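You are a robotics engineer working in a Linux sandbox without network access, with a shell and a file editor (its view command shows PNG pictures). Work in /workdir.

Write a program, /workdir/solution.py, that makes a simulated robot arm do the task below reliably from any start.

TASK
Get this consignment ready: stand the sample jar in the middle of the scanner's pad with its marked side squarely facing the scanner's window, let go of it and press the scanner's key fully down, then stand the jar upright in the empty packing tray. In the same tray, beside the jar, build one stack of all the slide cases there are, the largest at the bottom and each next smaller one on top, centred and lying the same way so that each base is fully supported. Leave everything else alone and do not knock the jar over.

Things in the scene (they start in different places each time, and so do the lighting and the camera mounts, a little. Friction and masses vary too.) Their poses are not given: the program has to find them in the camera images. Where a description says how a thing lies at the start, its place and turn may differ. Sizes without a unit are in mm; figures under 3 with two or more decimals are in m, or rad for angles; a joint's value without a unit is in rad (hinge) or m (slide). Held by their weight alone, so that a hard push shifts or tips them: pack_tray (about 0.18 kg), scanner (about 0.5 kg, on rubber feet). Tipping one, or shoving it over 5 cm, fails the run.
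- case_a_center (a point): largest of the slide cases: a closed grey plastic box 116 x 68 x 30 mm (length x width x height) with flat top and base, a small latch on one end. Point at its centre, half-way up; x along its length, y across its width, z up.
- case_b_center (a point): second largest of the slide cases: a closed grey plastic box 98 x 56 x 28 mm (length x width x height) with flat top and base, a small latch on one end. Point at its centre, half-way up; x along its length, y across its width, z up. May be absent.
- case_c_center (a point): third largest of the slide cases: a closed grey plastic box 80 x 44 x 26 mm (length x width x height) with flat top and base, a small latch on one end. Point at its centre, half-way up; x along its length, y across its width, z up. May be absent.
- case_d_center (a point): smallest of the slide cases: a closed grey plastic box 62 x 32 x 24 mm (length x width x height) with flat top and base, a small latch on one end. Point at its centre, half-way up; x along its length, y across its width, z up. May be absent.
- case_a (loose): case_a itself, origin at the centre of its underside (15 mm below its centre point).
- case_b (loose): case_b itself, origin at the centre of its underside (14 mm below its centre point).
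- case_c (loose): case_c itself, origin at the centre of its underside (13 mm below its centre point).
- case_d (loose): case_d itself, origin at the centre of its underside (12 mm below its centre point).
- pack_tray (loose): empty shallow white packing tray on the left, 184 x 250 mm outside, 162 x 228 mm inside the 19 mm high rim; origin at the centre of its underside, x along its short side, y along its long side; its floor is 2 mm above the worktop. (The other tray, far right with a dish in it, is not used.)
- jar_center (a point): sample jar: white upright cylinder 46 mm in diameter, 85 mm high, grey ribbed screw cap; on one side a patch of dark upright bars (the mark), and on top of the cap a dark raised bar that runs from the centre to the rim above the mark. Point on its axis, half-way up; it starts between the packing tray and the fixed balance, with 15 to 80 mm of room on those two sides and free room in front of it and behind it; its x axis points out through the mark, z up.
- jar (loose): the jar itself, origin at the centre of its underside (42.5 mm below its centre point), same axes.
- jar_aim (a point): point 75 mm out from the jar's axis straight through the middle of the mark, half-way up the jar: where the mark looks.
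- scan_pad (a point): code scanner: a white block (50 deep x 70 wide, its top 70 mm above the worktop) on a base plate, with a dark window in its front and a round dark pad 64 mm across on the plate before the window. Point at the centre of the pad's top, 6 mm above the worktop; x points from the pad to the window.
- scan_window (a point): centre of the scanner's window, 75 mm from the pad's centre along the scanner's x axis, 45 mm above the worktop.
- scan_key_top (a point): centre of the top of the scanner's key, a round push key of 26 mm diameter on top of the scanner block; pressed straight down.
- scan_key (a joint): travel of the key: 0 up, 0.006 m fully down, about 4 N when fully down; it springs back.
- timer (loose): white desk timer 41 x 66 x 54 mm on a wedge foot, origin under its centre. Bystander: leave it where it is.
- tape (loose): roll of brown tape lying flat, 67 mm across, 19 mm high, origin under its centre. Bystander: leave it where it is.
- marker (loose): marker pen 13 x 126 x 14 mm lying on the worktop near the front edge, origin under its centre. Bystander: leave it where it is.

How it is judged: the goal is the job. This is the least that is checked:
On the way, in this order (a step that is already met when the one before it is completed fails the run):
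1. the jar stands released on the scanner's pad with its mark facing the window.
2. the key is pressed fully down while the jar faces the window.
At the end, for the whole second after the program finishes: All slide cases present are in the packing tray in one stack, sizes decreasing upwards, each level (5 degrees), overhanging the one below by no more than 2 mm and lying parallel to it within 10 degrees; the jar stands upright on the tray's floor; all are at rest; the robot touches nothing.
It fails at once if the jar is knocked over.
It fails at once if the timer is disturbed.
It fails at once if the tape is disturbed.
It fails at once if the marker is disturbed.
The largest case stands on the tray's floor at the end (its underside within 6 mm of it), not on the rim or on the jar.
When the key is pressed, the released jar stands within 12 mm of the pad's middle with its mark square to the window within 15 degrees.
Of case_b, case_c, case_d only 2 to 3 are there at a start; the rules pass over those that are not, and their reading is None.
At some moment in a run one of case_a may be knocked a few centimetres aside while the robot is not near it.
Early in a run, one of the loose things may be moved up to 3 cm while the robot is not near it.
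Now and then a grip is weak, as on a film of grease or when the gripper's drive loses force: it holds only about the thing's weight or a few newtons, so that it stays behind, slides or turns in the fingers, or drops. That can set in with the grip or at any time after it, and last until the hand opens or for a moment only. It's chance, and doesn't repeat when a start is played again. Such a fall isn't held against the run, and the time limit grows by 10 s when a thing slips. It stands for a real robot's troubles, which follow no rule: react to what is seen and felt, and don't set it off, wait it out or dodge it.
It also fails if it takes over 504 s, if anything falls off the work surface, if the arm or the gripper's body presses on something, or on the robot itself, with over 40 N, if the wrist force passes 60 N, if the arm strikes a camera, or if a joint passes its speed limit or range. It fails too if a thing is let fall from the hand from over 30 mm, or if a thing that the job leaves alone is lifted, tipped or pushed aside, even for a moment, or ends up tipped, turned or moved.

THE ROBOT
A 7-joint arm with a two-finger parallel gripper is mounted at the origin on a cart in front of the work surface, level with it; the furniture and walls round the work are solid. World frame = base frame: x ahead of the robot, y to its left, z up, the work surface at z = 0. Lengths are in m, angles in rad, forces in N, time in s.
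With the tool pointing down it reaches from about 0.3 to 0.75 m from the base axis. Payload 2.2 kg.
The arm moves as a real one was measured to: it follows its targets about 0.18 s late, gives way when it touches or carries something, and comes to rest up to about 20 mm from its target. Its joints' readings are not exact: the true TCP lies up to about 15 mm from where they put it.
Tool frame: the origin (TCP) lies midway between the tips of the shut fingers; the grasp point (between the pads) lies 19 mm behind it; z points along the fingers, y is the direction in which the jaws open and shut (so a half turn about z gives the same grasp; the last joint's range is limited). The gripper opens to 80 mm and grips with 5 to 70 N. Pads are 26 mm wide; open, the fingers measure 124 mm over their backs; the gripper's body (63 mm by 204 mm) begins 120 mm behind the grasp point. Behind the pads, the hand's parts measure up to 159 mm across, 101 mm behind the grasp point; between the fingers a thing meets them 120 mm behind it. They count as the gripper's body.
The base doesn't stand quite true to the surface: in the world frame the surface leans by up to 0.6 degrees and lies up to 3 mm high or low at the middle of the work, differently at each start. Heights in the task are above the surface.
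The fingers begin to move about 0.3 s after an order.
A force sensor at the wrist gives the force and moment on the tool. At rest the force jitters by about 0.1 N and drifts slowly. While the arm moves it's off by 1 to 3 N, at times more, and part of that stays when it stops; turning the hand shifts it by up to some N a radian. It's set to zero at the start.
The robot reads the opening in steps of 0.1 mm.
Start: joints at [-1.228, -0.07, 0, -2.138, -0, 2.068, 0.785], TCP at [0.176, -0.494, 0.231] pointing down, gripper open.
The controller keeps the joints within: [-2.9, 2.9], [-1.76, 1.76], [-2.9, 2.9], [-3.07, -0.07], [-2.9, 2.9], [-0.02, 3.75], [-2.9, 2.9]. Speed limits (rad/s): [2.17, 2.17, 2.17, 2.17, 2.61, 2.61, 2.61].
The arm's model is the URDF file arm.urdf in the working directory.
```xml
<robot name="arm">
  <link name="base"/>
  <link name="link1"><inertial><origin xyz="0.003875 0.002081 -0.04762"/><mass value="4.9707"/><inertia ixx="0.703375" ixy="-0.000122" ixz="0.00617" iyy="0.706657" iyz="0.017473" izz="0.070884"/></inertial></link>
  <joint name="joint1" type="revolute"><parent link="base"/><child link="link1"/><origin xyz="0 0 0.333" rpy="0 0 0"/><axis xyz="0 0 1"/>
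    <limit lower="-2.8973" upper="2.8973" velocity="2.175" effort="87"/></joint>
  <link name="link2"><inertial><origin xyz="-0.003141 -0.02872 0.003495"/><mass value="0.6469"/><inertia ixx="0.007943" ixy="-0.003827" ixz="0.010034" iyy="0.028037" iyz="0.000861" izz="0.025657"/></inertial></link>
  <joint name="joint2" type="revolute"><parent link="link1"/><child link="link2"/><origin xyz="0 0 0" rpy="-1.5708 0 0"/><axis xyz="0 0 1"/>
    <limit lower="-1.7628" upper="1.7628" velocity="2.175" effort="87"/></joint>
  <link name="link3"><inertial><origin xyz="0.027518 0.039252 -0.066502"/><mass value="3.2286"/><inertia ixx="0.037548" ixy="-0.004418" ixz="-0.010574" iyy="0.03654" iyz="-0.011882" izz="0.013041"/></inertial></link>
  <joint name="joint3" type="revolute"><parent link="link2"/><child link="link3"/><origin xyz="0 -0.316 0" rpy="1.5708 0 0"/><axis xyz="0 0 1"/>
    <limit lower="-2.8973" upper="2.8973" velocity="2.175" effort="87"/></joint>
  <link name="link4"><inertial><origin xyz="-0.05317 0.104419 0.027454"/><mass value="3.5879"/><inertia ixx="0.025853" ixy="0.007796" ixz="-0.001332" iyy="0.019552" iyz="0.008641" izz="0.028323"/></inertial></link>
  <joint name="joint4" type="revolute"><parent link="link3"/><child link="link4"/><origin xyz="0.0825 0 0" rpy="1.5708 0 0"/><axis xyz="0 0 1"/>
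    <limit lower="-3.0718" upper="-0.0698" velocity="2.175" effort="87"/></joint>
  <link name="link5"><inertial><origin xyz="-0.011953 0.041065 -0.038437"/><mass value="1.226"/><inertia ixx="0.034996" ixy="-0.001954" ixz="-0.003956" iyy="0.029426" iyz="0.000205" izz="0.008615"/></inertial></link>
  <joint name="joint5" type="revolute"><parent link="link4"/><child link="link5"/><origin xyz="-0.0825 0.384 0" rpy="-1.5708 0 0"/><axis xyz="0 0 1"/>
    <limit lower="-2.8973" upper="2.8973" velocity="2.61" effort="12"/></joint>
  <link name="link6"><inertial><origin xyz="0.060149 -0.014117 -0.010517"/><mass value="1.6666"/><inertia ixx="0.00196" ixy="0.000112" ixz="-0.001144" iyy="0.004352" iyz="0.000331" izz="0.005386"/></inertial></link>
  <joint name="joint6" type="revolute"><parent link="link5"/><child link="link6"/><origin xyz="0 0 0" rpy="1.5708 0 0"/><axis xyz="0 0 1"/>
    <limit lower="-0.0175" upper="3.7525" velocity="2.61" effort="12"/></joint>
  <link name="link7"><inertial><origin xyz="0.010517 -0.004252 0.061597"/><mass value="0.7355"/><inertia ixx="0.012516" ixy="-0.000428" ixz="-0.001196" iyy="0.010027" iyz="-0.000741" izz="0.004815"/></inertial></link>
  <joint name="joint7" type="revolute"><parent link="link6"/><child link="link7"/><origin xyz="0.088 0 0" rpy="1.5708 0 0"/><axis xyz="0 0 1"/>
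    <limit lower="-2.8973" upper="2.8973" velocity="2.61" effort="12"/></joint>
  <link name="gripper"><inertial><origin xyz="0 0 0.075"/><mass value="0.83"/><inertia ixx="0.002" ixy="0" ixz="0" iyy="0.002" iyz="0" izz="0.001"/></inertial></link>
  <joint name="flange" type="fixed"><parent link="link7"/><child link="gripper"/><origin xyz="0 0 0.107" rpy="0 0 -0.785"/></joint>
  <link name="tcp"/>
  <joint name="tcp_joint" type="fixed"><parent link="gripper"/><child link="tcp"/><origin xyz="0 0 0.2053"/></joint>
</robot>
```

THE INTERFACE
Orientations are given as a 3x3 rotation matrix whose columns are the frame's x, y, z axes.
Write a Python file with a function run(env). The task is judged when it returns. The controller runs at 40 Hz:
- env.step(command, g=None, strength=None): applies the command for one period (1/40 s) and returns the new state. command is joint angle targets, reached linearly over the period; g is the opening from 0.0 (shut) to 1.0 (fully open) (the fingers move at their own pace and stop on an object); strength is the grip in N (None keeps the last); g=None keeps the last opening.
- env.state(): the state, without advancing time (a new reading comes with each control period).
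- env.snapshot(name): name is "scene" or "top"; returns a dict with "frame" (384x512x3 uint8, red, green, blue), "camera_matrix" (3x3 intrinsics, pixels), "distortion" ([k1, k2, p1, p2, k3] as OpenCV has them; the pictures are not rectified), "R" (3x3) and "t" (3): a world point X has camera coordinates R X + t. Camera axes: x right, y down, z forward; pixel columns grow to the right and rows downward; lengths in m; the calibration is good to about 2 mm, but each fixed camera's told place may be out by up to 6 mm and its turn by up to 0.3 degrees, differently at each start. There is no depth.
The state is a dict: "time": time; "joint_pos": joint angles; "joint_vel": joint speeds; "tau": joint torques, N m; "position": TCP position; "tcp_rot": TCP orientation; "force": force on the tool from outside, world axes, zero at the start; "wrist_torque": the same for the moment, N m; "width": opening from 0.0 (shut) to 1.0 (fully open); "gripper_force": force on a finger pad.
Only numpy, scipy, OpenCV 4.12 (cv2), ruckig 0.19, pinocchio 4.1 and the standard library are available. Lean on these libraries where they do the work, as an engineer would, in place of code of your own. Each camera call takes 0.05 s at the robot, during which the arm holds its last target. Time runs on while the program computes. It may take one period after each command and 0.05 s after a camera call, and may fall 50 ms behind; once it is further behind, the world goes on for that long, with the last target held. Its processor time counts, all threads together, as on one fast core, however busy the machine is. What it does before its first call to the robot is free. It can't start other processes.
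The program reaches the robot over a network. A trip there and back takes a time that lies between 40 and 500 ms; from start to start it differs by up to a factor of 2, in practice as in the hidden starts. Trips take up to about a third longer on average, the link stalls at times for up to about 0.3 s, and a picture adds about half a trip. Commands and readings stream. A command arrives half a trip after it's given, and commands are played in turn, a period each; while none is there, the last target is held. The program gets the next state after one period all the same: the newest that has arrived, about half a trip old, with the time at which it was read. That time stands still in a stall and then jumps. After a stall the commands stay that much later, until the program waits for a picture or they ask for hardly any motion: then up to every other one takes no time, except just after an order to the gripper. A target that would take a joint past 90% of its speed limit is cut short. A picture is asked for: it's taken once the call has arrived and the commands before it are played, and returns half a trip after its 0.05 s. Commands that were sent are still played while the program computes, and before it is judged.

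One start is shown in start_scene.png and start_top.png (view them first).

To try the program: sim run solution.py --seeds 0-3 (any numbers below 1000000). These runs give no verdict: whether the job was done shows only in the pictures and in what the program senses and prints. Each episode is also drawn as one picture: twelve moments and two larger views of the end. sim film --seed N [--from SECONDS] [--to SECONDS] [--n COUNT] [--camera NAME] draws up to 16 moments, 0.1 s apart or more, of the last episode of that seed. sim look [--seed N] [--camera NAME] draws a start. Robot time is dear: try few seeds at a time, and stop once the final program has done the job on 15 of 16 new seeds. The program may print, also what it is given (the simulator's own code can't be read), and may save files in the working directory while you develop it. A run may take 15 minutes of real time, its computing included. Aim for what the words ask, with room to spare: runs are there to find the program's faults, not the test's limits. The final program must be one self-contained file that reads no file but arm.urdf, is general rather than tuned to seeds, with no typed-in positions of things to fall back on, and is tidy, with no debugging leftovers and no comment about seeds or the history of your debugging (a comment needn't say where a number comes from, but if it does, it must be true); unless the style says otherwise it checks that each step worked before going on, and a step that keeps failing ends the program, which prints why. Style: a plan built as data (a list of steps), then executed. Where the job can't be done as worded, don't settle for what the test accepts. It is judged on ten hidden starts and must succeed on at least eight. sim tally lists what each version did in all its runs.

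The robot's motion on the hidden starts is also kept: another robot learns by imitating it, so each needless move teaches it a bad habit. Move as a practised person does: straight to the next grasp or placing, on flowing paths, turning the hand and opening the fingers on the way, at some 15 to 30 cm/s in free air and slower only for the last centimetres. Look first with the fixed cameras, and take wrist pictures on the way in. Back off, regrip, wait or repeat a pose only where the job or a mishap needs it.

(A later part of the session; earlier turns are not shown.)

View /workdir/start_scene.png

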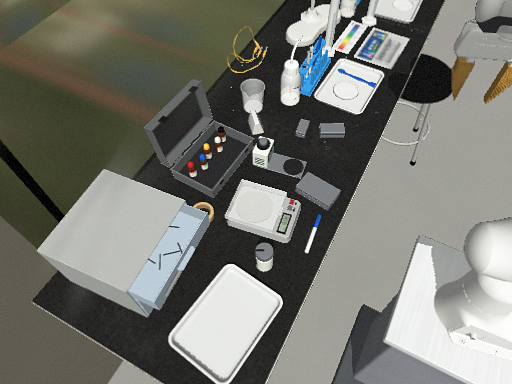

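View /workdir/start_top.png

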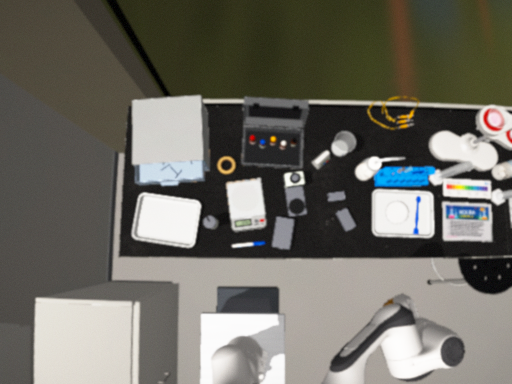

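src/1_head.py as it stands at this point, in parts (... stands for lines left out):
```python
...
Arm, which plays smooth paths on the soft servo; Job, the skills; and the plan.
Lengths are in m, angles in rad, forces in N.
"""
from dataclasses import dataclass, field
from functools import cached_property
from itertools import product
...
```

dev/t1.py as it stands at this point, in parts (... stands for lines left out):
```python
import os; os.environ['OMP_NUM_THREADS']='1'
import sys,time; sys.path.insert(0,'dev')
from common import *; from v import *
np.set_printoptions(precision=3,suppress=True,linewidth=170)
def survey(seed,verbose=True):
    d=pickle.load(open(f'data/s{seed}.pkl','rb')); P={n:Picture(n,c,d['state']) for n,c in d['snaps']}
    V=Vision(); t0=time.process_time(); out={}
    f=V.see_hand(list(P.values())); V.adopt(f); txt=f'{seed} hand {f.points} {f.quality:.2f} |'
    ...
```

```bash
cd /workdir; python3 - <<'E'
s=open('src/2_shapes.py').read()
s=s.replace('''    keep: object = None             # which points of the edge to use
''','''    keep: object = None             # which points of the edge to use
    wall: float = 0.0               # if set, use it only above a visible wall of this height
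''')
a=s.index('@dataclass(eq=False)\nclass Thing'); b=s.index('# A finger is a wedge')
s=s[:a]+'''@dataclass(eq=False)
class Thing:
    """Something on the bench. Its frame has its origin on its underside."""
    name: str
    solids: list                    # convex point sets
    outlines: list                  # as it looks on the dark worktop
    turns: np.ndarray               # the yaws to try when searching for it
    pose: np.ndarray = None         # x, y, yaw
    level: float = 0.0              # height of its underside above the worktop
    base: "Thing" = None            # what it stands on, if not the worktop

    @cached_property
    def size(self):
        return np.ptp(np.vstack(self.solids), axis=0)

    @property
    def top(self):
        return self.level + self.size[2]

    def at(self, xy):
        """A point of its own frame in the world."""
        return self.pose[:2] + turned(xy, self.pose[2])

    def local(self, xy):
        """A point of the world in its own frame."""
        return turned(xy - self.pose[:2], -self.pose[2])

    def outlines_on(self, base):
        """How it looks on that base: against a light one it is the darker of the two."""
        if base is None or base.name == "scanner":
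            return self.outlines
        body, lid = self.outlines[:2]
        return [replace(body, sign=-1), replace(lid, wall=self.size[2])]


CASE_SIZES = {"case_a": (0.116, 0.068, 0.030), "case_b": (0.098, 0.056, 0.028),
              "case_c": (0.080, 0.044, 0.026), "case_d": (0.062, 0.032, 0.024)}
JAR_RADIUS, JAR_HEIGHT = 0.023, 0.085
PAD_LEVEL, KEY_OFFSET, KEY_TOP, KEY_TRAVEL = 0.006, (0.100, 0), 0.090, 0.006
TRAY_FLOOR, TRAY_INSIDE = 0.002, np.array([0.162, 0.228])


def degrees(limit, step):
    return np.radians(np.arange(-limit, limit + 0.1, step))


def make_case(name):
    length, width, height = CASE_SIZES[name]
    xs, ys = (-length / 2, length / 2), (-width / 2, width / 2)
    body, lid = box(xs, ys, (0, height)), box(xs, ys, [height])
    return Thing(name, [body], [Outline(body, +1), Outline(lid, +1)], degrees(90, 0.75 / length))


def make_jar():
    body, cap = disc(JAR_RADIUS, (0, JAR_HEIGHT - 0.001)), disc(JAR_RADIUS, [JAR_HEIGHT - 0.001])
    return Thing("jar", [disc(JAR_RADIUS, (0, JAR_HEIGHT))], [Outline(body, +1), Outline(cap, +1)],
                 np.zeros(1))


def make_scanner():
    plate = box((-0.0365, 0.125), (-0.036, 0.036), (0, 0.005))
    block = box((0.075, 0.125), (-0.035, 0.035), (0, 0.070))
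    return Thing("scanner", [plate, block, disc(0.019, (0.070, KEY_TOP), KEY_OFFSET)], [
        Outline(disc(0.032, [PAD_LEVEL]), -1),
        Outline(plate[1::2], +1, keep=lambda p: p[:, 0] < 0.060),
        Outline(block[1::2], +1),
        Outline(disc(0.012, [KEY_TOP], KEY_OFFSET), +1)], degrees(60, 6))


def make_tray():
    rim = rounded((-0.0928, 0.0928), (-0.126, 0.126), [0.0173], 0.027)
    walls = [box(sorted(side * np.array([0.081, 0.092])), (-0.125, 0.125), (0, 0.019)) for side in (-1, 1)]
    walls += [box((-0.092, 0.092), sorted(side * np.array([0.114, 0.125])), (0, 0.019)) for side in (-1, 1)]
    return Thing("tray", walls, [Outline(rim, +1)], degrees(28, 4))


def make_balance():
    body = box((-0.093, 0.093), (-0.066, 0.066), (0, 0.048))
    return Thing("balance", [body], [Outline(body[1::2], +1)], degrees(24, 4))


def make_drawers():
    """The drawer unit; its origin is under the front edge of the open drawer."""
    top = box((0, 0.30), (-0.122, 0.122), [0.190])
    return Thing("drawers", [box((-0.020, 0.30), (-0.128, 0.128), (0, 0.195))],
                 [Outline(top, +1, keep=lambda p: p[:, 0] < 0.20)], degrees(12, 3))


'''+s[b:]
s+='''def hand_points(opening):
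    """Points on the outside of the hand, in a frame at the TCP with z up."""
    rise = np.r_[0:0.120:0.012]
    back = opening / 2 + np.interp(rise, FINGER_RISE, FINGER_THICKNESS)
    fingers = [(x, side * y, z) for side in (-1, 1) for x in (-FINGER_HALF_WIDTH, 0, FINGER_HALF_WIDTH)
               for y, z in [(opening / 2, 0), *zip(back, rise)]]
    return np.vstack([fingers, box((-0.032, 0.032), np.linspace(-0.102, 0.102, 9), [0.139])])


'''
open('src/2_shapes.py','w').write(s)
s=open('src/1_head.py').read()
s=s.replace("dataclass, field","dataclass, field, replace")
open('src/1_head.py','w').write(s)

s=open('src/3_vision.py').read()
s=s.replace('''        return trace(self.outline, self.pixels(self.outline.points, calibration, pose))
''','''        edge = trace(self.outline, self.pixels(self.outline.points, calibration, pose))
        if self.outline.wall:
            foot = self.pixels(edge.points - (0, 0, self.outline.wall), calibration, pose)
            return edge.only(((foot - edge.pixels) * edge.normals).sum(1) > 1.5)
        return edge
''')
s=s.replace('''    points: int                     # how many edge points were in view
    quality: float                  # the share of them that lie on an edge in the picture
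''','''    doubt: np.ndarray               # standard deviation of the pose, given the calibration
    quality: float                  # the share of the outlines in view that lies on edges
''')
s=s.replace('''        return Fit(x[n:count], x[:n], np.linalg.inv(normal)[:n, :n], in_view,
                   (abs(left) < 0.8).sum() / max(in_view, 1))''','''        doubt = np.sqrt(np.linalg.inv(normal[n:, n:]).diagonal()[:len(pose)])
        return Fit(x[n:count], x[:n], np.linalg.inv(normal)[:n, :n], doubt,
                   (abs(left) < 0.8).sum() / max(in_view, 1))''')
s=s.replace('''                in_view += len(miss)
''','''                miss -= s.outline.sign * BLOOM[s.picture.camera]
                in_view += len(miss)
''')
s=s.replace('''EDGE_CONTRAST = 3.0 ''','''BLOOM = {"scene": 0.0, "top": 0.3}                                      # pixels that light areas spread
EDGE_CONTRAST = 3.0 ''')
s=s.replace('''        z = self.worktop(centre) + sightings[0].frame(self.calibration, np.r_[centre, 0]).translation[2] \\
            + sightings[0].outline.points[:, 2].max()
''','''        frame = sightings[0].frame(self.calibration, np.r_[centre, 0])
        z = frame.translation[2] + sightings[0].outline.points[:, 2].max()
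''')
a=s.index("        shifts = {}\n        fit = self.fit_from_afar")
s=s[:a]+'''        fit = self.fit_from_afar(sightings, np.zeros(0), np.zeros(0), reach)
        if fit.quality > 0.5:
            self.adopt(fit)
        return fit.quality

    def sightings(self, picture, thing, clear):
        level = thing.level
        frame = lambda calibration, pose: self.resting_frame(pose, level, calibration)
        return [Sighting(picture, outline, frame, clear) for outline in thing.outlines_on(thing.base)]

    def mark_direction(self, jar, views):
        """The yaw of the dark bar on the jar's cap, or None if no (picture, mask) view shows it."""
        yaws, radii = np.radians(np.arange(0, 360, 3)), np.linspace(0.007, 0.019, 7)
        rays = np.c_[np.cos(yaws), np.sin(yaws), np.zeros(len(yaws))]
        points = (rays[:, None] * radii[:, None] + (0, 0, JAR_HEIGHT)).reshape(-1, 3)
        points = carried(self.resting_frame(np.r_[jar.pose[:2], 0], jar.level), points)
        direction = np.zeros(3)
        for picture, clear in views:
            pixels = picture.project(points, self.calibration).reshape(len(yaws), -1, 2)
            grey, seen = sample(picture.grey, pixels).mean(1), sample(clear, pixels).min(1) > 250
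            if seen.mean() > 0.5:
                dark = (1 - grey / np.median(grey[seen])) * seen
                near = abs(wrap(yaws - yaws[dark.argmax()])) < 0.45
                if dark.max() > 0.2 and seen[near].all():
                    direction += np.maximum(dark - dark.max() / 2, 0) * near @ rays
        return np.arctan2(direction[1], direction[0]) if direction.any() else None


'''
s=s.replace("def see_hand(self, pictures, held=()):","def see_hand(self, pictures, reach, held=()):")
open('src/3_vision.py','w').write(s)
E
cat > src/4_bench.py <<'E'
# ---------------------------------------------------------------- the bench

FREE_POSE = np.array([0.02, 0.02, 0.3])     # prior sigma of a pose that only the picture decides
CLUTTER_HEIGHT = 0.056                      # assumed for whatever has no model: the timer's height


class Bench:
    """What is known to stand where."""

    def __init__(self):
        self.vision = Vision()
        self.things = {}
        self.cases = []                     # those present, the largest first
        self.held = None
        self.clutter = None                 # where the things without a model are

    def __getitem__(self, name):
        return self.things[name]

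    def load_on(self, thing):
        """Everything that stands on a thing."""
        above = [t for t in self.things.values() if t.base is thing]
        return above + [t for a in above for t in self.load_on(a)]

    def clear_view(self, picture, thing, arm_clear):
        """Mask of the pixels where neither the arm nor another thing can hide this one."""
        def distance(t):
            return np.linalg.norm(np.r_[t.pose[:2], t.level + t.size[2] / 2] - picture.centre)
        flat = thing.name in ("tray", "scanner")
        front = [t for t in self.things.values()
                 if t is not thing and t.name not in ("tray", "drawers") and t.top > thing.level + 0.007
                 and t is not thing.base and (flat or distance(t) < distance(thing))]
        solids = [solid for t in front for solid in self.vision.solids(t)]
        return arm_clear & self.vision.clear_of(picture, solids, 1)

    def arm_clear(self, picture):
        return self.vision.clear_of(picture, self.vision.arm_solids(picture))

    def survey(self, scene, top):
        """Find everything in the first pair of pictures."""
        if self.vision.see_hand([scene, top], reach=12) < 0.5:
            raise StepFailed("the hand is not where the cameras should show it")
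        left, right = [0.15, 0.45], [-0.15, -0.45]
        for thing, strips in ((make_tray(), [0.35]), (make_balance(), [0]), (make_scanner(), right + left),
                              (make_jar(), left), *((make_case(n), right + left) for n in CASE_SIZES)):
            pictures = [top] if thing.name == "balance" else [top, scene]
            if self.find(thing, pictures, strips):
                self.things[thing.name] = thing
            elif thing.name not in list(CASE_SIZES)[1:]:
                raise StepFailed(f"the {thing.name} is not in the pictures")
        self.cases = [self[name] for name in CASE_SIZES if name in self.things]
        self.read_mark([scene, top])
        self.find_drawers(top)
        self.map_clutter(top)

    def free_view(self, picture, but=None):
        """Mask of the pixels that no known thing accounts for."""
        known = [np.vstack(self.vision.solids(t)) for t in self.things.values()
                 if t is not but and t.name != "drawers"]
        return self.vision.clear_of(picture, known, 0) & self.arm_clear(picture)

    def find(self, thing, pictures, strips):
        """Search strips of the bench in the first picture and confirm in all."""
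        vision = self.vision
        free = vision.sightings(pictures[0], thing, self.free_view(pictures[0]))
        for y in strips:
            half = np.array([np.ptp(BENCH_X) / 2, 0.16])
            for score, pose in vision.search(free, np.array([np.mean(BENCH_X), y]), half, thing.turns, 3):
                if score < 0.45:
                    break
                thing.pose = pose
                seen = [vision.sightings(p, thing, self.clear_view(p, thing, self.arm_clear(p)))
                        for p in pictures]
                fit = vision.fit(seen[0], pose, FREE_POSE)
                if fit.quality > 0.6 and len(pictures) > 1:
                    fit = vision.fit_from_afar(sum(seen, []), fit.pose, FREE_POSE, 5 if self.things else 8)
                if fit.quality > 0.7:
                    thing.pose = fit.pose
                    if len(pictures) > 1:
                        vision.adopt(fit)
                    return True
        return False

    def find_drawers(self, top):
        """The tall drawer unit behind the tray, which the hand has to keep clear of."""
        drawers, tray = make_drawers(), self["tray"]
        sightings = self.vision.sightings(top, drawers, self.arm_clear(top))
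        centre = tray.pose[:2] + (tray.size[0], 0)
        _, drawers.pose = self.vision.search(sightings, centre, np.array([0.12, 0.25]), drawers.turns)[0]
        self.things[drawers.name] = drawers

    def map_clutter(self, top):
        """Note whatever stands out from the worktop and has no model."""
        light = top.rgb.max(2)
        worktop = cv2.morphologyEx(light, cv2.MORPH_OPEN, np.ones((61, 61)))
        free = cv2.erode(self.free_view(top), np.ones((7, 7)))
        xy = top.unproject(np.argwhere((light - worktop > 70) & (free > 0))[:, ::-1], 0.015,
                           self.vision.calibration)
        self.clutter = cKDTree(xy)

    def read_mark(self, pictures):
        jar = self["jar"]
        views = [(p, self.clear_view(p, jar, self.arm_clear(p))) for p in pictures]
        yaw = self.vision.mark_direction(jar, views)
        if yaw is not None:
            jar.pose[2] = yaw
        return yaw is not None

    def share_in_view(self, picture, thing, arm_clear):
        sightings = self.vision.sightings(picture, thing, self.clear_view(picture, thing, arm_clear))
        args = self.vision.calibration, thing.pose
        return sum(len(s.edge(*args).pixels) for s in sightings) / \
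            sum(len(s.whole_edge(*args).pixels) for s in sightings)

    def track(self, thing, pictures, arm_clear):
        """Measure a thing again, at its last place or near it. Returns whether that worked."""
        vision = self.vision
        seen = [vision.sightings(p, thing, self.clear_view(p, thing, arm_clear[p])) for p in pictures]
        fit = vision.fit(sum(seen, []), thing.pose, FREE_POSE)
        first = fit.quality
        if fit.quality < 0.8:
            yaws = thing.pose[2] + (degrees(36, 6) if len(thing.turns) > 1 else np.zeros(1))
            for sightings in seen:
                for _, pose in vision.search(sightings, thing.pose[:2], np.array([0.06, 0.06]), yaws, 2):
                    other = vision.fit(sum(seen, []), pose, FREE_POSE)
                    if other.doubt[:2].max() < 0.002 and other.quality > fit.quality + 0.05:
                        fit = other
        print(f"   track {thing.name} q {first:.2f} {fit.quality:.2f} doubt {fit.doubt[:2].max() * 1e3:.1f} moved "
              f"{np.round((fit.pose - thing.pose) * [1e3, 1e3, 57.3], 1)}")  # DEV
        if fit.quality < 0.55 or fit.doubt[:2].max() > 0.002:
            return False
        thing.pose = fit.pose
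        return True

    def blocks(self, ignore):
        """Each obstacle as (thing, centre, half size) of a box in the thing's frame."""
        return [(t, (s.max(0) + s.min(0)) / 2, np.ptp(s, axis=0) / 2)
                for t in self.things.values() if t not in ignore for s in t.solids]

    def clearance(self, xy, z, ignore):
        """The least distance from points, z above the worktop, to any obstacle; negative inside."""
        gaps = [np.maximum(self.clutter.query(xy)[0], z - CLUTTER_HEIGHT)]
        for thing, centre, half in self.blocks(ignore):
            out = abs(np.c_[thing.local(xy), z - thing.level] - centre) - half
            gaps.append(np.linalg.norm(np.maximum(out, 0), axis=1) + np.minimum(out.max(1), 0))
        return np.min(gaps)

    def heights(self, xy, margin, ignore):
        """The height above the worktop of the tallest thing within a margin of each point."""
        near = np.isfinite(self.clutter.query(xy, distance_upper_bound=margin)[0])
        height = near * CLUTTER_HEIGHT
        for thing, centre, half in self.blocks(ignore):
            near = (abs(thing.local(xy) - centre[:2]) < half[:2] + margin).all(-1)
            height = np.maximum(height, near * (thing.level + centre[2] + half[2]))
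        return height


E
cat > src/5_arm.py <<'E'
# ---------------------------------------------------------------- the arm

# The servo, as fitted to the arm's responses: springs and dampers in the joints and at the
# flange, and the torque each joint needs to slide forwards and backwards.
JOINT_STIFFNESS, FLANGE_STIFFNESS = np.diag([40, 30, 50, 25, 35, 25, 10]), np.diag([400] * 3 + [15] * 3)
JOINT_DAMPING, FLANGE_DAMPING = np.diag([4, 6, 5, 5, 3, 2, 1]), np.diag([37] * 3 + [2] * 3)
ROTOR_INERTIA = np.array([0.18, 0.30, 0.15, 0.12, 0.05, 0.05, 0.045])
SLIDE_FORWARDS = np.array([0.70, -0.97, 0.0, 1.50, 0.0, 0.78, 0.505])
SLIDE_BACKWARDS = np.array([-0.60, -2.85, 0.0, -0.33, 0.0, -0.76, -0.374])
DRIVEN = [0, 1, 3, 5, 6]                    # joints 3 and 5 stay where they are
PITCH_OF_JOINTS = np.array([0, 1, 0, -1, 0, -1, 0])
WRIST_RANGE = 2.7                           # of the last joint, with room to spare
FINGER_DELAY, FINGER_SPEED = 0.3, 0.065
GRIP_FORCE = 30


def ramp(length, speed, acceleration, braking=None, duration=None):
    """A jerk-limited run from 0 to 1 over a length, sampled every period."""
    if abs(length) < 1e-5:
        return np.ones(1)
    task, run = ruckig.InputParameter(1), ruckig.Trajectory(1)
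    task.target_position, task.max_velocity = [abs(length)], [speed]
    task.max_acceleration, task.min_acceleration = [acceleration], [-(braking or acceleration)]
    task.max_jerk, task.minimum_duration = [5 * acceleration], duration
    ruckig.Ruckig(1).calculate(task, run)
    times = np.arange(1, np.ceil(run.duration / PERIOD) + 1) * PERIOD
    return np.array([run.at_time(min(t, run.duration))[0][0] for t in times]) / abs(length)


def placed(run, start, count):
    """A ramp on a time line of `count` periods, beginning at `start`."""
    return np.r_[np.zeros(start), run, np.ones(count)][:count]


class Arm:
    """Plays paths of hand poses (x, y, z, yaw, pitch), given in the calibrated world."""

    def __init__(self, env, vision):
        self.env, self.vision = env, vision
        self.state = env.state()
        self.q = np.array(self.state["joint_pos"])      # where the joints should be
        self.sliding = np.zeros(7)                      # which way each joint last slid, -1 to 1
        self.opening = FULL_OPENING
        self.load = 0.0                                 # weight carried

    def pose_at(self, q):
        frame = self.vision.arm_frame(q)
        yaw = np.arctan2(frame.rotation[1, 0], frame.rotation[0, 0])
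        unwound = q[0] + np.pi / 4 - q[6]
        pitch = PITCH_OF_JOINTS @ (q + self.vision.calibration[JOINTS])
        return np.r_[frame.translation, unwound + wrap(yaw - unwound), pitch]

    @property
    def pose(self):
        return self.pose_at(self.q)

    @property
    def measured_pose(self):
        return self.pose_at(self.state["joint_pos"])

    @property
    def width(self):
        return self.state["width"] * FULL_OPENING

    @property
    def lift(self):
        """The upward force on the hand."""
        return self.state["force"][2]

    @staticmethod
    def can_turn_to(xy, yaw):
        return abs(np.arctan2(xy[1], xy[0]) + np.pi / 4 - yaw) < WRIST_RANGE

    def joints_for(self, pose, q):
        q = q.copy()
        for _ in range(30):
            miss = pose - self.pose_at(q)
            if abs(miss).max() < 1e-6:
                return q
            slopes = np.vstack([jacobian(q)[[0, 1, 2, 5]], PITCH_OF_JOINTS])[:, DRIVEN]
            q[DRIVEN] += np.linalg.solve(slopes, miss).clip(-0.4, 0.4)
        raise StepFailed(f"the pose {pose.round(3)} is out of reach")

    def step(self, q=None, velocity=np.zeros(7), acceleration=np.zeros(7)):
        """One period: aim past q by what the servo needs to overcome friction, drag and load."""
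        q = self.q if q is None else q
        moved, self.q = q - self.q, q
        self.sliding += (np.sign(moved) - self.sliding) * np.minimum(1 - np.exp(-abs(moved) / 3e-4), 0.3)
        j = jacobian(q, "gripper")
        torque = (SLIDE_FORWARDS * (1 + self.sliding) + SLIDE_BACKWARDS * (1 - self.sliding)) / 2
        torque += (JOINT_DAMPING + j.T @ FLANGE_DAMPING @ j) @ velocity + j[2] * self.load
        torque += pin.rnea(MODEL, DATA, q, velocity, acceleration) + ROTOR_INERTIA * acceleration
        torque -= pin.computeGeneralizedGravity(MODEL, DATA, q)
        target = q + np.linalg.solve(JOINT_STIFFNESS + j.T @ FLANGE_STIFFNESS @ j, torque)
        self.state = self.env.step(target, self.opening / FULL_OPENING, GRIP_FORCE)

    def play(self, path, openings=None, stop=None):
        """Follow a path, ordering `openings` at their indices. Brakes and returns True on `stop()`."""
        pace, at, last = 1.0, 0.0, len(path)
        path, openings = np.vstack([self.pose, path]), dict(openings or {})
        before, now = self.q, self.q
        while at < last and pace > 0:
            if pace < 1 or (stop and stop()):
                pace = max(pace - 0.125, 0)
            at = min(at + pace, last)
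            k = min(int(at), last - 1)
            after = self.joints_for(path[k] + (at - k) * (path[k + 1] - path[k]), now)
            for index in [i for i in openings if i <= at and pace == 1]:
                self.opening = openings.pop(index)
            self.step(now, (after - before) / (2 * PERIOD), (after - 2 * now + before) / PERIOD ** 2)
            before, now = now, after
        self.step(now)
        return pace < 1

    def wait_for(self, condition, seconds):
        for _ in range(round(seconds / PERIOD)):
            if condition():
                return True
            self.step()
        return condition()

    def yield_to_contact(self):
        """Stop pushing: take the height that the hand has come to as its target."""
        pose = self.pose
        pose[2] = self.measured_pose[2]
        return pose

    def picture(self, camera):
        shot = self.env.snapshot(camera)
        self.state = self.env.state()
        return camera, shot, self.state


E
cat > src/6_job.py <<'E'
# ---------------------------------------------------------------- skills

CRUISE_SPEED, TURN_SPEED, RISE_SPEED, SINK_SPEED, CREEP_SPEED = 0.28, 1.4, 0.20, 0.14, 0.016
SIDE_MARGIN, TOP_MARGIN, CRUISE_MARGIN = 0.012, 0.012, 0.028
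CASE_TIP_HEIGHT, JAR_TIP_HEIGHT = 0.007, 0.055      # of the fingertips above the thing's underside
FINGER_GAP = 0.010                                  # each side, as the fingers pass a thing
TOUCH_FORCE, KEY_FORCE, BUMP_FORCE = 2.0, 7.0, 7.0


@dataclass
class Spot:
    """Where a thing is to stand. Its yaw is None if any will do."""
    xy: np.ndarray
    yaw: float
    level: float
    base: Thing


@dataclass
class Grasp:
    """How the hand holds a thing."""
    turn: float                     # the hand's yaw less the thing's
    shift: float                    # of the thing's centre along the hand's x axis
    height: float                   # of the fingertips above its underside
    width: float
    opening: float                  # of the fingers as they pass it


class Job:
    """The skills that the plan's steps use, and what has been achieved so far."""

    def __init__(self, env):
        self.bench = Bench()
        self.vision = self.bench.vision
        self.arm = Arm(env, self.vision)
        self.grasp = None
        self.scanned = False
        self.scene = None           # the latest picture of the scene camera

    # ---- looking

    def survey(self):
        shots = [self.arm.picture(camera) for camera in ("scene", "top")]
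        self.scene, top = (Picture(*shot) for shot in shots)
        self.bench.survey(self.scene, top)

    def look(self, needed, also=(), cameras=("scene",)):
        """Calibrate on the hand and measure things again. Returns the needed ones not found."""
        bench, pictures = self.bench, []
        self.arm.wait_for(lambda: False, 2 * PERIOD)
        for batch in (cameras, [c for c in CAMERA if c not in cameras]):
            new = [Picture(*shot) for shot in [self.arm.picture(camera) for camera in batch]]
            if not new:
                break
            pictures += new
            self.scene = pictures[0]
            if bench.held:
                self.carry_along()
            before = self.arm.pose  # DEV
            hq = self.vision.see_hand(new, 5, self.vision.solids(bench.held) if bench.held else ())
            print(f"  look {batch} t={self.arm.state['time']:.1f} hand q {hq:.2f} corr "
                  f"{np.round((self.arm.pose - before) * 1e3, 1)} err {np.round((self.arm.measured_pose - self.arm.pose) * 1e3, 1)}")  # DEV
            arm_clear = {p: bench.arm_clear(p) for p in pictures}
            lost = [t for t in (*needed, *also) if not bench.track(t, pictures, arm_clear) and t in needed]
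            if not lost:
                break
        self.pictures = pictures
        return lost

    def viewpoint(self, over, things):
        """The pose nearest to `over`, on the way in, from which the scene camera sees the things."""
        back = self.arm.pose[:2] - over[:2]
        room = np.linalg.norm(back)
        best, most = over, -1
        for short, up in ((0, 0), (0, 0.025), (0.04, 0.01), (0.07, 0.015), (0.10, 0.02), (0.13, 0.025)):
            pose = over + np.r_[back * min(short / max(room, 1e-6), 1), up, 0, 0]
            pose[2] = max(pose[2], self.safe_heights(pose[None])[0] + TOP_MARGIN)
            expected = copy(self.scene)
            expected.q, expected.opening = self.arm.joints_for(pose, self.arm.q), self.arm.opening
            arm_clear = self.bench.arm_clear(expected)
            whole = np.full_like(arm_clear, 255)
            share = min(self.bench.share_in_view(expected, t, arm_clear)
                        / max(self.bench.share_in_view(expected, t, whole), 0.1) for t in things)
            if share > most + 0.1:
                best, most = pose, share
            if share > 0.75:
                break
        return best

    # ---- moving

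    def carried_things(self):
        held = self.bench.held
        return [held, *self.bench.load_on(held)] if held else []

    def carry_along(self):
        """Bring the held thing's pose, and that of its load, up to date with the hand's."""
        hand, held = self.arm.measured_pose, self.bench.held
        pose = np.r_[hand[:2] + turned((self.grasp.shift, 0), hand[3]), hand[3] - self.grasp.turn]
        rise = hand[2] - self.vision.worktop(hand) - self.grasp.height - held.level
        for thing in self.bench.load_on(held):
            thing.pose = np.r_[pose[:2] + turned(held.local(thing.pose[:2]), pose[2]),
                               thing.pose[2] + pose[2] - held.pose[2]]
            thing.level += rise
        held.pose, held.level = pose, held.level + rise

    def safe_heights(self, poses, opening=None):
        """For each pose, the lowest z at which the hand and what it holds pass over everything."""
        points, held = hand_points(self.arm.opening if opening is None else opening), self.bench.held
        if held:
            underside = box(*np.linspace(-held.size[:2] / 2, held.size[:2] / 2, 5).T, [-self.grasp.height])
            underside[:, :2] = turned(underside[:, :2], -self.grasp.turn) + (self.grasp.shift, 0)
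            points = np.vstack([hand_points(self.grasp.width), underside])
        xy = np.array([pose[:2] + turned(points[:, :2], pose[3]) for pose in poses])
        needed = (self.bench.heights(xy, SIDE_MARGIN, self.carried_things()) - points[:, 2]).max(1)
        return needed + self.vision.worktop(poses.T)

    def path_to(self, goal, opening=None, sink_speed=RISE_SPEED):
        """An arc to a pose: up, across and down, overlapping as far as the things below allow.

        Returns the path and the index at which the hand is clear of where it started.
        """
        start = self.arm.pose
        move = goal - start
        distance = np.linalg.norm(move[:2])
        length = max(distance, abs(move[3]) * CRUISE_SPEED / TURN_SPEED, 1e-4)
        fingers = None if opening is None else FINGER_DELAY + abs(opening - self.arm.opening) / FINGER_SPEED
        across = ramp(length, CRUISE_SPEED, 0.6, duration=fingers)
        shares = np.linspace(0, 1, int(length / 0.01) + 2)
        safe = self.safe_heights(start + shares[:, None] * move, max(opening or 0, self.arm.opening))
        safe = np.maximum(safe[:-1], safe[1:])[np.searchsorted(shares[1:-1], across)] + TOP_MARGIN
        leaving, arriving = across * length < 0.002, (1 - across) * length < 0.002
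        safe[leaving | arriving] = -1
        cruise = max(safe.max() + (CRUISE_MARGIN - TOP_MARGIN) * (distance > 0.02), goal[2])
        cruise = min(max(cruise, start[2]), max(safe.max() + CRUISE_MARGIN, start[2], goal[2]))
        up = ramp(cruise - start[2], RISE_SPEED, 0.6)
        down = ramp(cruise - goal[2], sink_speed, 0.5, 0.25)
        count = len(up) + len(across) + len(down)
        risen = start[2] + (cruise - start[2]) * placed(up, 0, count)
        begin = next(k for k in range(len(up) + 1) if (risen[k:k + len(across)] >= safe - 1e-6).all())
        for sink in range(max(begin + len(across) - len(down), 0), count):
            z = risen + (goal[2] - cruise) * placed(down, sink, count)
            if (z[begin:begin + len(across)] >= safe - 1e-6).all():
                break
        path = start + placed(across, begin, count)[:, None] * move
        path[:, 2] = z
        return path[:max(len(up), begin + len(across), sink + len(down))], begin

    def dropped(self):
        return self.bench.held is not None and self.arm.width < self.grasp.width - 0.006

    def travel(self, goal, opening=None):
        """Move through free air, setting the fingers on the way and minding what they hold."""
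        path, clear = self.path_to(goal, opening)
        self.arm.play(path, None if opening is None else {clear: opening}, self.dropped)
        if self.dropped():
            raise StepFailed(f"the {self.bench.held.name} slipped out of the fingers")

    def feel_down(self, goal, force, beyond, opening=None):
        """Go to where contact is expected and creep on until it pushes back. Returns whether it did."""
        arm, above = self.arm, 0.007
        path, clear = self.path_to(goal + (0, 0, above, 0, 0), opening, SINK_SPEED)
        creep = ramp(above + beyond, CREEP_SPEED, 0.1)
        begin = max(len(path) - 10, 0)
        count = begin + len(creep)
        path = np.vstack([path, np.tile(path[-1], (count, 1))])[:count]
        path[:, 2] -= (above + beyond) * placed(creep, begin, count)
        unloaded, felt = arm.lift, []

        def touched():
            felt.append(arm.lift - unloaded)
            moving = abs(arm.state["joint_vel"]).max() > 0.12
            return np.mean(felt[-3:]) > (max(force, BUMP_FORCE) if moving else force) or self.dropped()
        return arm.play(path, None if opening is None else {clear: opening}, touched)

    # ---- grasping

    def hand_pose(self, xy, yaw, level, grasp):
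        """The hand's pose when it holds a thing that stands so."""
        hand_yaw = yaw + grasp.turn
        return np.r_[xy - turned((grasp.shift, 0), hand_yaw),
                     self.vision.worktop(xy) + level + grasp.height, hand_yaw, 0]

    def hand_clearance(self, pose, opening, ignore):
        points = hand_points(opening)
        return self.bench.clearance(pose[:2] + turned(points[:, :2], pose[3]),
                                    pose[2] - self.vision.worktop(pose) + points[:, 2], ignore)

    def cost_of(self, pose, opening, ignore, from_yaw):
        """What speaks against a hand pose: the turn to it, and above all a lack of room."""
        if not self.arm.can_turn_to(pose, pose[3]):
            return np.inf
        tight = max(0.012 - self.hand_clearance(pose, opening, ignore), 0)
        return abs(pose[3] - from_yaw) + 600 * tight

    def best_placing(self, thing, spot, grasp, from_yaw):
        """(cost, hand pose) for setting a thing on a spot, with the turn that suits best."""
        now = from_yaw - grasp.turn
        if spot.yaw is None:
            yaws = now + degrees(90, 15)
        else:
            period = 2 * np.pi if thing.name == "jar" else np.pi
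            yaws = now + wrap(spot.yaw - now, period) + period * np.array([0, -1, 1])
        ignore = [thing, *self.bench.load_on(thing)] + [spot.base] * (spot.base in self.bench.cases)
        poses = [self.hand_pose(spot.xy, yaw, spot.level, grasp) for yaw in yaws]
        return min(((self.cost_of(pose, grasp.opening, ignore, from_yaw), pose) for pose in poses),
                   key=lambda option: option[0])

    def choose_grasp(self, thing, spot, keep_turn=None):
        """The grasp with room for the fingers, here and at the spot, and the least turning."""
        now = self.arm.pose[3]
        width = thing.size[1]
        if thing.name == "jar":
            turns, shifts, height = now + degrees(180, 15) - thing.pose[2], [0], JAR_TIP_HEIGHT
        else:
            nearest = np.pi * np.round((now - thing.pose[2]) / np.pi)
            turns, height = nearest + np.pi * np.array([0, -1, 1]), CASE_TIP_HEIGHT
            shifts = thing.size[0] * np.array([0, -0.1, 0.1, -0.2, 0.2])
        ignore = [thing, *self.bench.load_on(thing)] + [thing.base] * (thing.base in self.bench.cases)
        options = []
        for turn in turns if keep_turn is None else [keep_turn]:
            here = []
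            for shift, gap in product(shifts, (FINGER_GAP, FINGER_GAP * 0.6)):
                grasp = Grasp(turn, shift, height, width, min(width + 2 * gap, FULL_OPENING))
                pose = self.hand_pose(thing.pose[:2], thing.pose[2], thing.level, grasp)
                extra = 100 * abs(shift) + 400 * (FINGER_GAP - gap)
                here.append((self.cost_of(pose, grasp.opening, ignore, now) + extra, grasp, pose))
                if here[0][0] <= abs(pose[3] - now) or np.isinf(here[0][0]):
                    break
            options.append(min(here, key=lambda option: option[0]))
        best, least = None, np.inf
        for cost, grasp, pose in sorted(options, key=lambda option: option[0]):
            if cost < least:
                cost += self.best_placing(thing, spot, grasp, pose[3])[0]
                if cost < least:
                    best, least = grasp, cost
        if best is None:
            raise StepFailed(f"the wrist cannot turn far enough for the {thing.name}")
        return best

    def above(self, pose, top, gap=0.03):
        """The pose raised until the hand, or what it holds, is a gap above that height."""
        hanging = self.grasp.height if self.bench.held else 0
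        return np.r_[pose[:2], self.vision.worktop(pose) + top + hanging + gap, pose[3:]]

    def pick(self, thing, grasp):
        """Go down round a thing and grip it."""
        arm = self.arm
        goal = self.hand_pose(thing.pose[:2], thing.pose[2], thing.level, grasp)
        changes = abs(grasp.opening - arm.opening) > 1e-4
        path, clear = self.path_to(goal, grasp.opening if changes else None, SINK_SPEED)
        unloaded = arm.lift
        orders = {0 if grasp.opening > arm.opening else clear: grasp.opening}
        orders[len(path) - round(0.6 * FINGER_DELAY / PERIOD)] = 0.0
        if arm.play(path, orders, lambda: arm.lift - unloaded > BUMP_FORCE):
            arm.opening = grasp.opening
            raise StepFailed(f"a finger struck something on the way down to the {thing.name}")
        arm.wait_for(lambda: arm.state["gripper_force"] > 2 and arm.width < grasp.width + 0.002
                     or arm.width < grasp.width - 0.004, 2.0)
        hand = arm.measured_pose
        print(f"  gripped {thing.name} t={arm.state['time']:.1f} w {arm.width * 1e3:.1f} F {arm.state['gripper_force']:.1f} "
              f"err {np.round((hand - goal) * 1e3, 1)} shift {grasp.shift:.3f} fz {arm.lift - unloaded:.1f}")  # DEV
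        if abs(arm.width - grasp.width) > 0.004:
            self.let_go(grasp)
            raise StepFailed(f"the fingers did not close on the {thing.name}")
        turn = hand[3] - thing.pose[2] if thing.name == "jar" else grasp.turn
        self.grasp = replace(grasp, turn=turn, shift=turned(thing.pose[:2] - hand[:2], -hand[3])[0],
                             height=grasp.height + hand[2] - goal[2])
        self.bench.held, thing.base = thing, None
        self.unloaded = unloaded

    def let_go(self, grasp):
        arm = self.arm
        arm.opening, arm.load, self.bench.held = grasp.opening, 0.0, None
        start, end = arm.pose, arm.yield_to_contact()
        arm.play(start + ramp(end[2] - start[2], 0.05, 0.3)[:, None] * (end - start))
        if not arm.wait_for(lambda: arm.width > min(grasp.width + 0.003, grasp.opening - 0.002), 3.0):
            raise StepFailed("the fingers do not open")

    def set_down(self, thing, spot):
        """Lower the held thing until the spot bears it, and let go."""
        goal = self.best_placing(thing, spot, self.grasp, self.arm.pose[3])[1]
        before = self.arm.lift  # DEV
        touched = self.feel_down(goal, TOUCH_FORCE, 0.025)
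        print(f"  set {thing.name} t={self.arm.state['time']:.1f} err {np.round((self.arm.measured_pose - goal) * 1e3, 1)} "
              f"ref {(self.arm.pose - goal)[2] * 1e3:.1f} weight {self.unloaded - before:.2f} fz {self.arm.lift - before:.1f}")  # DEV
        if self.dropped():
            raise StepFailed(f"the {thing.name} slipped out of the fingers")
        if not touched:
            raise StepFailed(f"nothing bears the {thing.name} where it should stand")
        self.carry_along()
        for t in self.carried_things()[::-1]:
            t.level += spot.level - thing.level
        thing.base = spot.base
        self.let_go(self.grasp)


E
cat > src/7_plan.py <<'E'
# ---------------------------------------------------------------- the plan

JAR_IN_TRAY, STACK_IN_TRAY = (0, 0.068), (0, -0.052)


def run(env):
    job = Job(env)
    bench, arm = job.bench, job.arm
    job.survey()
    print([(t.name, t.pose.round(3)) for t in bench.things.values()])
    jar, scanner, tray = bench["jar"], bench["scanner"], bench["tray"]

    def move(thing, spot, look=True, cameras=("scene",), also=()):
        grasp = job.choose_grasp(thing, spot())
        if look:
            over = job.above(job.hand_pose(thing.pose[:2], thing.pose[2], thing.level, grasp), thing.top)
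            job.travel(job.viewpoint(over, [thing]), grasp.opening)
            job.look([thing], also, cameras)
            if thing is jar:
                y = jar.pose[2]
                print("  mark", bench.read_mark(job.pictures), np.degrees(wrap(jar.pose[2] - y)))
            grasp = job.choose_grasp(thing, spot(), arm.pose[3] - thing.pose[2] if thing is jar else grasp.turn)
        job.pick(thing, grasp)
        s = spot()
        over = job.above(job.best_placing(thing, s, job.grasp, arm.pose[3])[1], max(s.level, 0.019))
        job.travel(job.viewpoint(over, [s.base]))
        job.look([s.base])
        job.set_down(thing, spot())

    move(jar, lambda: Spot(scanner.pose[:2], scanner.pose[2], PAD_LEVEL, scanner), cameras=("scene", "top"))
    def key():
        xy = scanner.at(KEY_OFFSET)
        return np.r_[xy, job.vision.worktop(xy) + KEY_TOP, arm.pose[3], 0]
    job.travel(job.above(key(), KEY_TOP, 0.03), 0.0)
    job.look([jar, scanner])
    print("  mark", bench.read_mark(job.pictures), np.degrees(wrap(jar.pose[2] - scanner.pose[2])), (jar.pose - scanner.pose)[:2] * 1e3)
    f = arm.lift
    print("  key", job.feel_down(key(), KEY_FORCE, 0.035), (arm.measured_pose - key()) * 1e3, arm.lift - f)
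    move(jar, lambda: Spot(tray.at(JAR_IN_TRAY), None, TRAY_FLOOR, tray), look=False)
    below = None
    for case in bench.cases:
        if below is None:
            move(case, lambda: Spot(tray.at(STACK_IN_TRAY), tray.pose[2], TRAY_FLOOR, tray), also=[jar])
        else:
            move(case, lambda: Spot(below.pose[:2], below.pose[2], below.top, below), also=bench.cases[:bench.cases.index(case)])
        below = case
    job.travel(arm.pose + (0, -0.12, 0.05, 0, 0))
    job.look([], [jar, *bench.cases], ("scene", "top"))
    for a, b in zip(bench.cases, bench.cases[1:]):
        print(b.name, a.local(b.pose[:2]) * 1e3, np.degrees(wrap(a.pose[2] - b.pose[2], np.pi)))
E
sed -i 's/^from dataclasses import.*/from copy import copy\nfrom dataclasses import dataclass, replace/' src/1_head.py
cat > dev/rec.py <<'E'

# ---- development recorder
_run = run
def run(env):
    import pickle, traceback, time
    log = []
    class Rec:
        def step(self, q, g=None, strength=None):
            s = env.step(q, g, strength); log.append(('step', np.array(q), g, s)); return s
        def state(self):
            s = env.state(); log.append(('state', s)); return s
        def snapshot(self, n):
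            d = env.snapshot(n); log.append(('snap', n, d)); return d
    try:
        _run(Rec())
    except Exception:
        print(traceback.format_exc())
    finally:
        d = env.snapshot('scene'); t = env.snapshot('top'); log.append(('end', d, t, env.state()))
        pickle.dump(log, open('/workdir/data/run_%s.pkl' % abs(int(1e7 * d['t'][0])), 'wb'))
        print('LOG run_%s.pkl' % abs(int(1e7 * d['t'][0])))
E
cat > build.sh <<'E'
cd /workdir; cat src/*.py > dev/v.py; cat dev/v.py dev/rec.py > dev/trial.py
E
sh build.sh
cat > dev/t3.py <<'E'
import os; os.environ['OMP_NUM_THREADS']='1'
import sys,time; sys.path.insert(0,'dev')
from common import *; from v import *
np.set_printoptions(precision=3,suppress=True,linewidth=170)
for seed in range(64):
    d=pickle.load(open(f'data/s{seed}.pkl','rb')); P={n:Picture(n,c,d['state']) for n,c in d['snaps']}
    B=Bench(); t0=time.process_time()
    try: B.survey(P['scene'],P['top'])
    except StepFailed as e: print(seed,e); continue
    t=time.process_time()-t0; j=B['jar']; m=[]
    for p in P.values(): m.append(B.vision.mark_direction(j,[(p,B.arm_clear(p))]))
    print(seed,''.join(c.name[-1] for c in B.cases),'%.2f'%t,'mark diff',None if None in m else np.degrees(wrap(m[0]-m[1])).round(1),'drawers',B['drawers'].pose,'bal',B['balance'].pose,'tray',B['tray'].pose,'jar',j.pose[:2])
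E
python3 dev/t3.py
```

```text
0 abcd 0.64 mark diff 3.2 drawers [0.619 0.251 0.052] bal [ 0.564 -0.013  0.135] tray [ 0.49   0.325 -0.15 ] jar [0.491 0.114]
1 abcd 0.59 mark diff -1.5 drawers [0.633 0.256 0.052] bal [ 0.565 -0.011  0.141] tray [0.491 0.314 0.135] jar [0.522 0.127]
2 acd 0.69 mark diff 3.4 drawers [0.631 0.257 0.052] bal [ 0.565 -0.011  0.138] tray [ 0.534  0.336 -0.123] jar [0.514 0.144]
3 abd 0.70 mark diff -2.0 drawers [0.629 0.256 0.105] bal [ 0.564 -0.011  0.139] tray [0.485 0.337 0.025] jar [0.445 0.092]
4 acd 0.78 mark diff 2.7 drawers [0.632 0.255 0.052] bal [ 0.562 -0.013  0.139] tray [ 0.543  0.338 -0.124] jar [0.408 0.135]
5 abc 0.78 mark diff 0.9 drawers [0.633 0.254 0.052] bal [ 0.564 -0.013  0.138] tray [ 0.497  0.344 -0.065] jar [0.599 0.159]
6 abd 0.77 mark diff -1.5 drawers [0.636 0.259 0.052] bal [ 0.567 -0.011  0.143] tray [ 0.482  0.328 -0.036] jar [0.461 0.152]
7 acd 0.69 mark diff 1.7 drawers [0.627 0.255 0.052] bal [ 0.564 -0.012  0.14 ] tray [ 0.502  0.327 -0.083] jar [0.516 0.101]
8 abcd 0.69 mark diff 1.9 drawers [0.635 0.258 0.052] bal [ 0.565 -0.011  0.14 ] tray [0.495 0.335 0.086] jar [0.476 0.125]
9 abcd 0.64 mark diff 2.7 drawers [0.634 0.258 0.052] bal [ 0.566 -0.009  0.136] tray [0.527 0.315 0.083] jar [0.545 0.117]
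10 abcd 0.65 mark diff -1.8 drawers [0.634 0.255 0.052] bal [ 0.564 -0.011  0.137] tray [ 0.53   0.344 -0.107] jar [0.466 0.097]
11 abc 0.74 mark diff 1.2 drawers [0.624 0.256 0.052] bal [ 0.559 -0.011  0.141] tray [ 0.519  0.312 -0.139] jar [0.546 0.117]
12 abcd 0.59 mark diff -0.2 drawers [0.63  0.257 0.052] bal [ 0.565 -0.012  0.135] tray [ 0.477  0.329 -0.098] jar [0.598 0.139]
13 abcd 0.67 mark diff 2.0 drawers [0.632 0.256 0.052] bal [ 0.566 -0.013  0.139] tray [ 0.539  0.324 -0.071] jar [0.583 0.125]
14 abd 0.73 mark diff -1.3 drawers [0.629 0.258 0.105] bal [ 0.564 -0.009  0.143] tray [0.551 0.327 0.111] jar [0.464 0.112]
15 acd 0.79 mark diff 3.1 drawers [0.627 0.252 0.052] bal [ 0.562 -0.014  0.137] tray [ 0.542  0.321 -0.137] jar [0.401 0.138]
16 abcd 0.56 mark diff 0.1 drawers [0.632 0.255 0.052] bal [ 0.565 -0.012  0.14 ] tray [ 0.506  0.334 -0.047] jar [0.476 0.11 ]
17 abd 0.68 mark diff 1.5 drawers [0.63  0.257 0.052] bal [ 0.564 -0.011  0.14 ] tray [ 0.503  0.347 -0.039] jar [0.514 0.12 ]
18 abc 0.76 mark diff -1.4 drawers [0.617 0.254 0.052] bal [ 0.565 -0.012  0.138] tray [ 0.495  0.327 -0.127] jar [0.538 0.128]
19 abd 0.73 mark diff -1.6 drawers [0.629 0.258 0.052] bal [ 0.563 -0.011  0.144] tray [ 0.479  0.34  -0.13 ] jar [0.455 0.165]
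20 acd 0.78 mark diff -4.8 drawers [0.616 0.254 0.052] bal [ 0.562 -0.014  0.141] tray [0.534 0.321 0.009] jar [0.584 0.114]
21 abcd 0.68 mark diff -1.9 drawers [0.636 0.258 0.105] bal [ 0.568 -0.008  0.143] tray [ 0.521  0.322 -0.122] jar [0.446 0.126]
22 abc 0.80 mark diff 1.3 drawers [0.628 0.255 0.105] bal [ 0.561 -0.011  0.137] tray [0.485 0.334 0.045] jar [0.481 0.151]
23 abcd 0.67 mark diff -1.6 drawers [0.628 0.256 0.052] bal [ 0.563 -0.013  0.134] tray [ 0.492  0.315 -0.118] jar [0.467 0.14 ]
24 abcd 0.62 mark diff -1.9 drawers [0.628 0.255 0.052] bal [ 0.561 -0.011  0.141] tray [0.513 0.334 0.003] jar [0.451 0.111]
25 abcd 0.62 mark diff -0.6 drawers [0.63  0.256 0.052] bal [ 0.561 -0.012  0.139] tray [ 0.493  0.341 -0.039] jar [0.516 0.108]
26 abcd 0.66 mark diff 1.4 drawers [0.629 0.26  0.052] bal [ 0.562 -0.009  0.14 ] tray [0.474 0.293 0.065] jar [0.552 0.121]
27 abcd 0.70 mark diff 0.8 drawers [0.63  0.257 0.052] bal [ 0.566 -0.012  0.142] tray [ 0.487  0.302 -0.053] jar [0.543 0.117]
28 acd 0.85 mark diff 1.0 drawers [0.629 0.26  0.052] bal [ 0.563 -0.009  0.146] tray [ 0.506  0.33  -0.139] jar [0.47  0.121]
29 abcd 0.64 mark diff -0.9 drawers [0.633 0.256 0.105] bal [ 0.565 -0.009  0.142] tray [ 0.473  0.348 -0.068] jar [0.559 0.117]
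30 abcd 0.59 mark diff 0.7 drawers [0.629 0.259 0.052] bal [ 0.563 -0.012  0.142] tray [0.48  0.31  0.027] jar [0.522 0.114]
31 abc 0.76 mark diff -3.3 drawers [0.63  0.259 0.052] bal [ 0.565 -0.009  0.141] tray [ 0.496  0.353 -0.01 ] jar [0.504 0.165]
32 abc 0.81 mark diff -0.4 drawers [0.628 0.259 0.052] bal [ 0.562 -0.01   0.14 ] tray [ 0.468  0.287 -0.052] jar [0.504 0.104]
33 abd 0.77 mark diff 1.6 drawers [0.632 0.255 0.052] bal [ 0.563 -0.013  0.138] tray [ 0.533  0.328 -0.076] jar [0.561 0.117]
34 abc 0.75 mark diff 1.3 drawers [0.629 0.252 0.052] bal [ 0.564 -0.013  0.141] tray [0.51  0.329 0.047] jar [0.491 0.116]
35 abcd 0.65 mark diff 2.1 drawers [0.63  0.254 0.052] bal [ 0.562 -0.013  0.14 ] tray [0.501 0.329 0.133] jar [0.465 0.136]
36 abd 0.78 mark diff -1.7 drawers [0.632 0.255 0.052] bal [ 0.563 -0.012  0.138] tray [ 0.541  0.328 -0.03 ] jar [0.525 0.125]
37 abc 0.83 mark diff -0.6 drawers [0.632 0.263 0.052] bal [ 0.567 -0.008  0.137] tray [0.485 0.341 0.061] jar [0.575 0.152]
38 abcd 0.65 mark diff 2.0 drawers [0.628 0.257 0.052] bal [ 0.564 -0.012  0.142] tray [0.493 0.329 0.041] jar [0.511 0.108]
39 abcd 0.67 mark diff -2.1 drawers [0.63  0.256 0.052] bal [ 0.566 -0.014  0.141] tray [ 0.537  0.346 -0.06 ] jar [0.474 0.095]
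40 abcd 0.70 mark diff 0.6 drawers [0.632 0.257 0.052] bal [ 0.564 -0.013  0.141] tray [ 0.548  0.323 -0.131] jar [0.518 0.121]
41 acd 0.80 mark diff -1.8 drawers [0.628 0.26  0.052] bal [ 0.562 -0.01   0.141] tray [0.521 0.33  0.099] jar [0.483 0.129]
42 abcd 0.63 mark diff -1.4 drawers [0.632 0.251 0.052] bal [ 0.565 -0.014  0.139] tray [0.535 0.321 0.058] jar [0.599 0.112]
43 abc 0.76 mark diff -1.1 drawers [0.631 0.26  0.052] bal [ 0.564 -0.008  0.14 ] tray [0.483 0.323 0.103] jar [0.465 0.119]
44 abcd 0.66 mark diff 0.5 drawers [0.63  0.26  0.052] bal [ 0.567 -0.01   0.142] tray [0.524 0.322 0.143] jar [0.594 0.14 ]
45 abc 0.69 mark diff -1.3 drawers [0.632 0.257 0.052] bal [ 0.565 -0.01   0.142] tray [0.48  0.324 0.096] jar [0.46 0.1 ]
46 abcd 0.63 mark diff 0.1 drawers [0.63  0.255 0.052] bal [ 0.563 -0.012  0.144] tray [0.534 0.308 0.037] jar [0.563 0.122]
47 abcd 0.63 mark diff 0.6 drawers [0.633 0.259 0.052] bal [ 0.566 -0.009  0.137] tray [ 0.535  0.34  -0.115] jar [0.588 0.122]
48 abcd 0.61 mark diff 0.5 drawers [0.631 0.255 0.105] bal [ 0.565 -0.012  0.141] tray [0.53 0.33 0.06] jar [0.558 0.135]
49 abcd 0.63 mark diff -0.1 drawers [0.633 0.253 0.052] bal [ 0.564 -0.013  0.137] tray [0.51  0.338 0.037] jar [0.581 0.144]
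50 abc 0.71 mark diff 0.1 drawers [0.628 0.252 0.052] bal [ 0.562 -0.013  0.135] tray [0.517 0.311 0.142] jar [0.418 0.122]
51 abc 0.71 mark diff 1.7 drawers [0.627 0.257 0.105] bal [ 0.56 -0.01  0.14] tray [ 0.476  0.344 -0.083] jar [0.546 0.152]
52 abcd 0.65 mark diff 3.0 drawers [0.62  0.257 0.052] bal [ 0.564 -0.012  0.137] tray [ 0.482  0.338 -0.149] jar [0.542 0.112]
53 abc 0.79 mark diff 0.6 drawers [0.631 0.259 0.052] bal [ 0.566 -0.01   0.143] tray [0.51  0.312 0.133] jar [0.465 0.118]
54 abcd 0.64 mark diff -2.1 drawers [0.633 0.252 0.052] bal [ 0.565 -0.014  0.141] tray [0.477 0.319 0.021] jar [0.583 0.128]
55 abd 0.77 mark diff 2.8 drawers [0.632 0.258 0.105] bal [ 0.562 -0.011  0.138] tray [ 0.512  0.345 -0.079] jar [0.541 0.16 ]
56 abd 0.72 mark diff -0.0 drawers [0.632 0.258 0.052] bal [ 0.567 -0.011  0.139] tray [0.507 0.339 0.066] jar [0.508 0.145]
57 abd 0.72 mark diff 1.8 drawers [0.628 0.254 0.052] bal [ 0.562 -0.014  0.141] tray [ 0.476  0.298 -0.05 ] jar [0.477 0.112]
58 abd 0.74 mark diff -2.0 drawers [0.629 0.254 0.052] bal [ 0.564 -0.014  0.143] tray [ 0.518  0.33  -0.086] jar [0.437 0.146]
59 abd 0.69 mark diff -0.1 drawers [0.628 0.258 0.052] bal [ 0.56  -0.011  0.136] tray [ 0.512  0.336 -0.035] jar [0.41  0.118]
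60 abcd 0.68 mark diff 1.0 drawers [0.631 0.256 0.052] bal [ 0.566 -0.012  0.14 ] tray [0.502 0.328 0.147] jar [0.596 0.133]
61 abcd 0.64 mark diff -3.4 drawers [0.628 0.257 0.052] bal [ 0.564 -0.011  0.137] tray [0.491 0.348 0.06 ] jar [0.461 0.155]
62 abcd 0.68 mark diff 0.8 drawers [0.629 0.259 0.052] bal [ 0.562 -0.011  0.139] tray [ 0.487  0.333 -0.063] jar [0.548 0.117]
63 abcd 0.67 mark diff -0.7 drawers [0.63  0.255 0.052] bal [ 0.563 -0.013  0.14 ] tray [0.534 0.304 0.001] jar [0.52  0.105]
```

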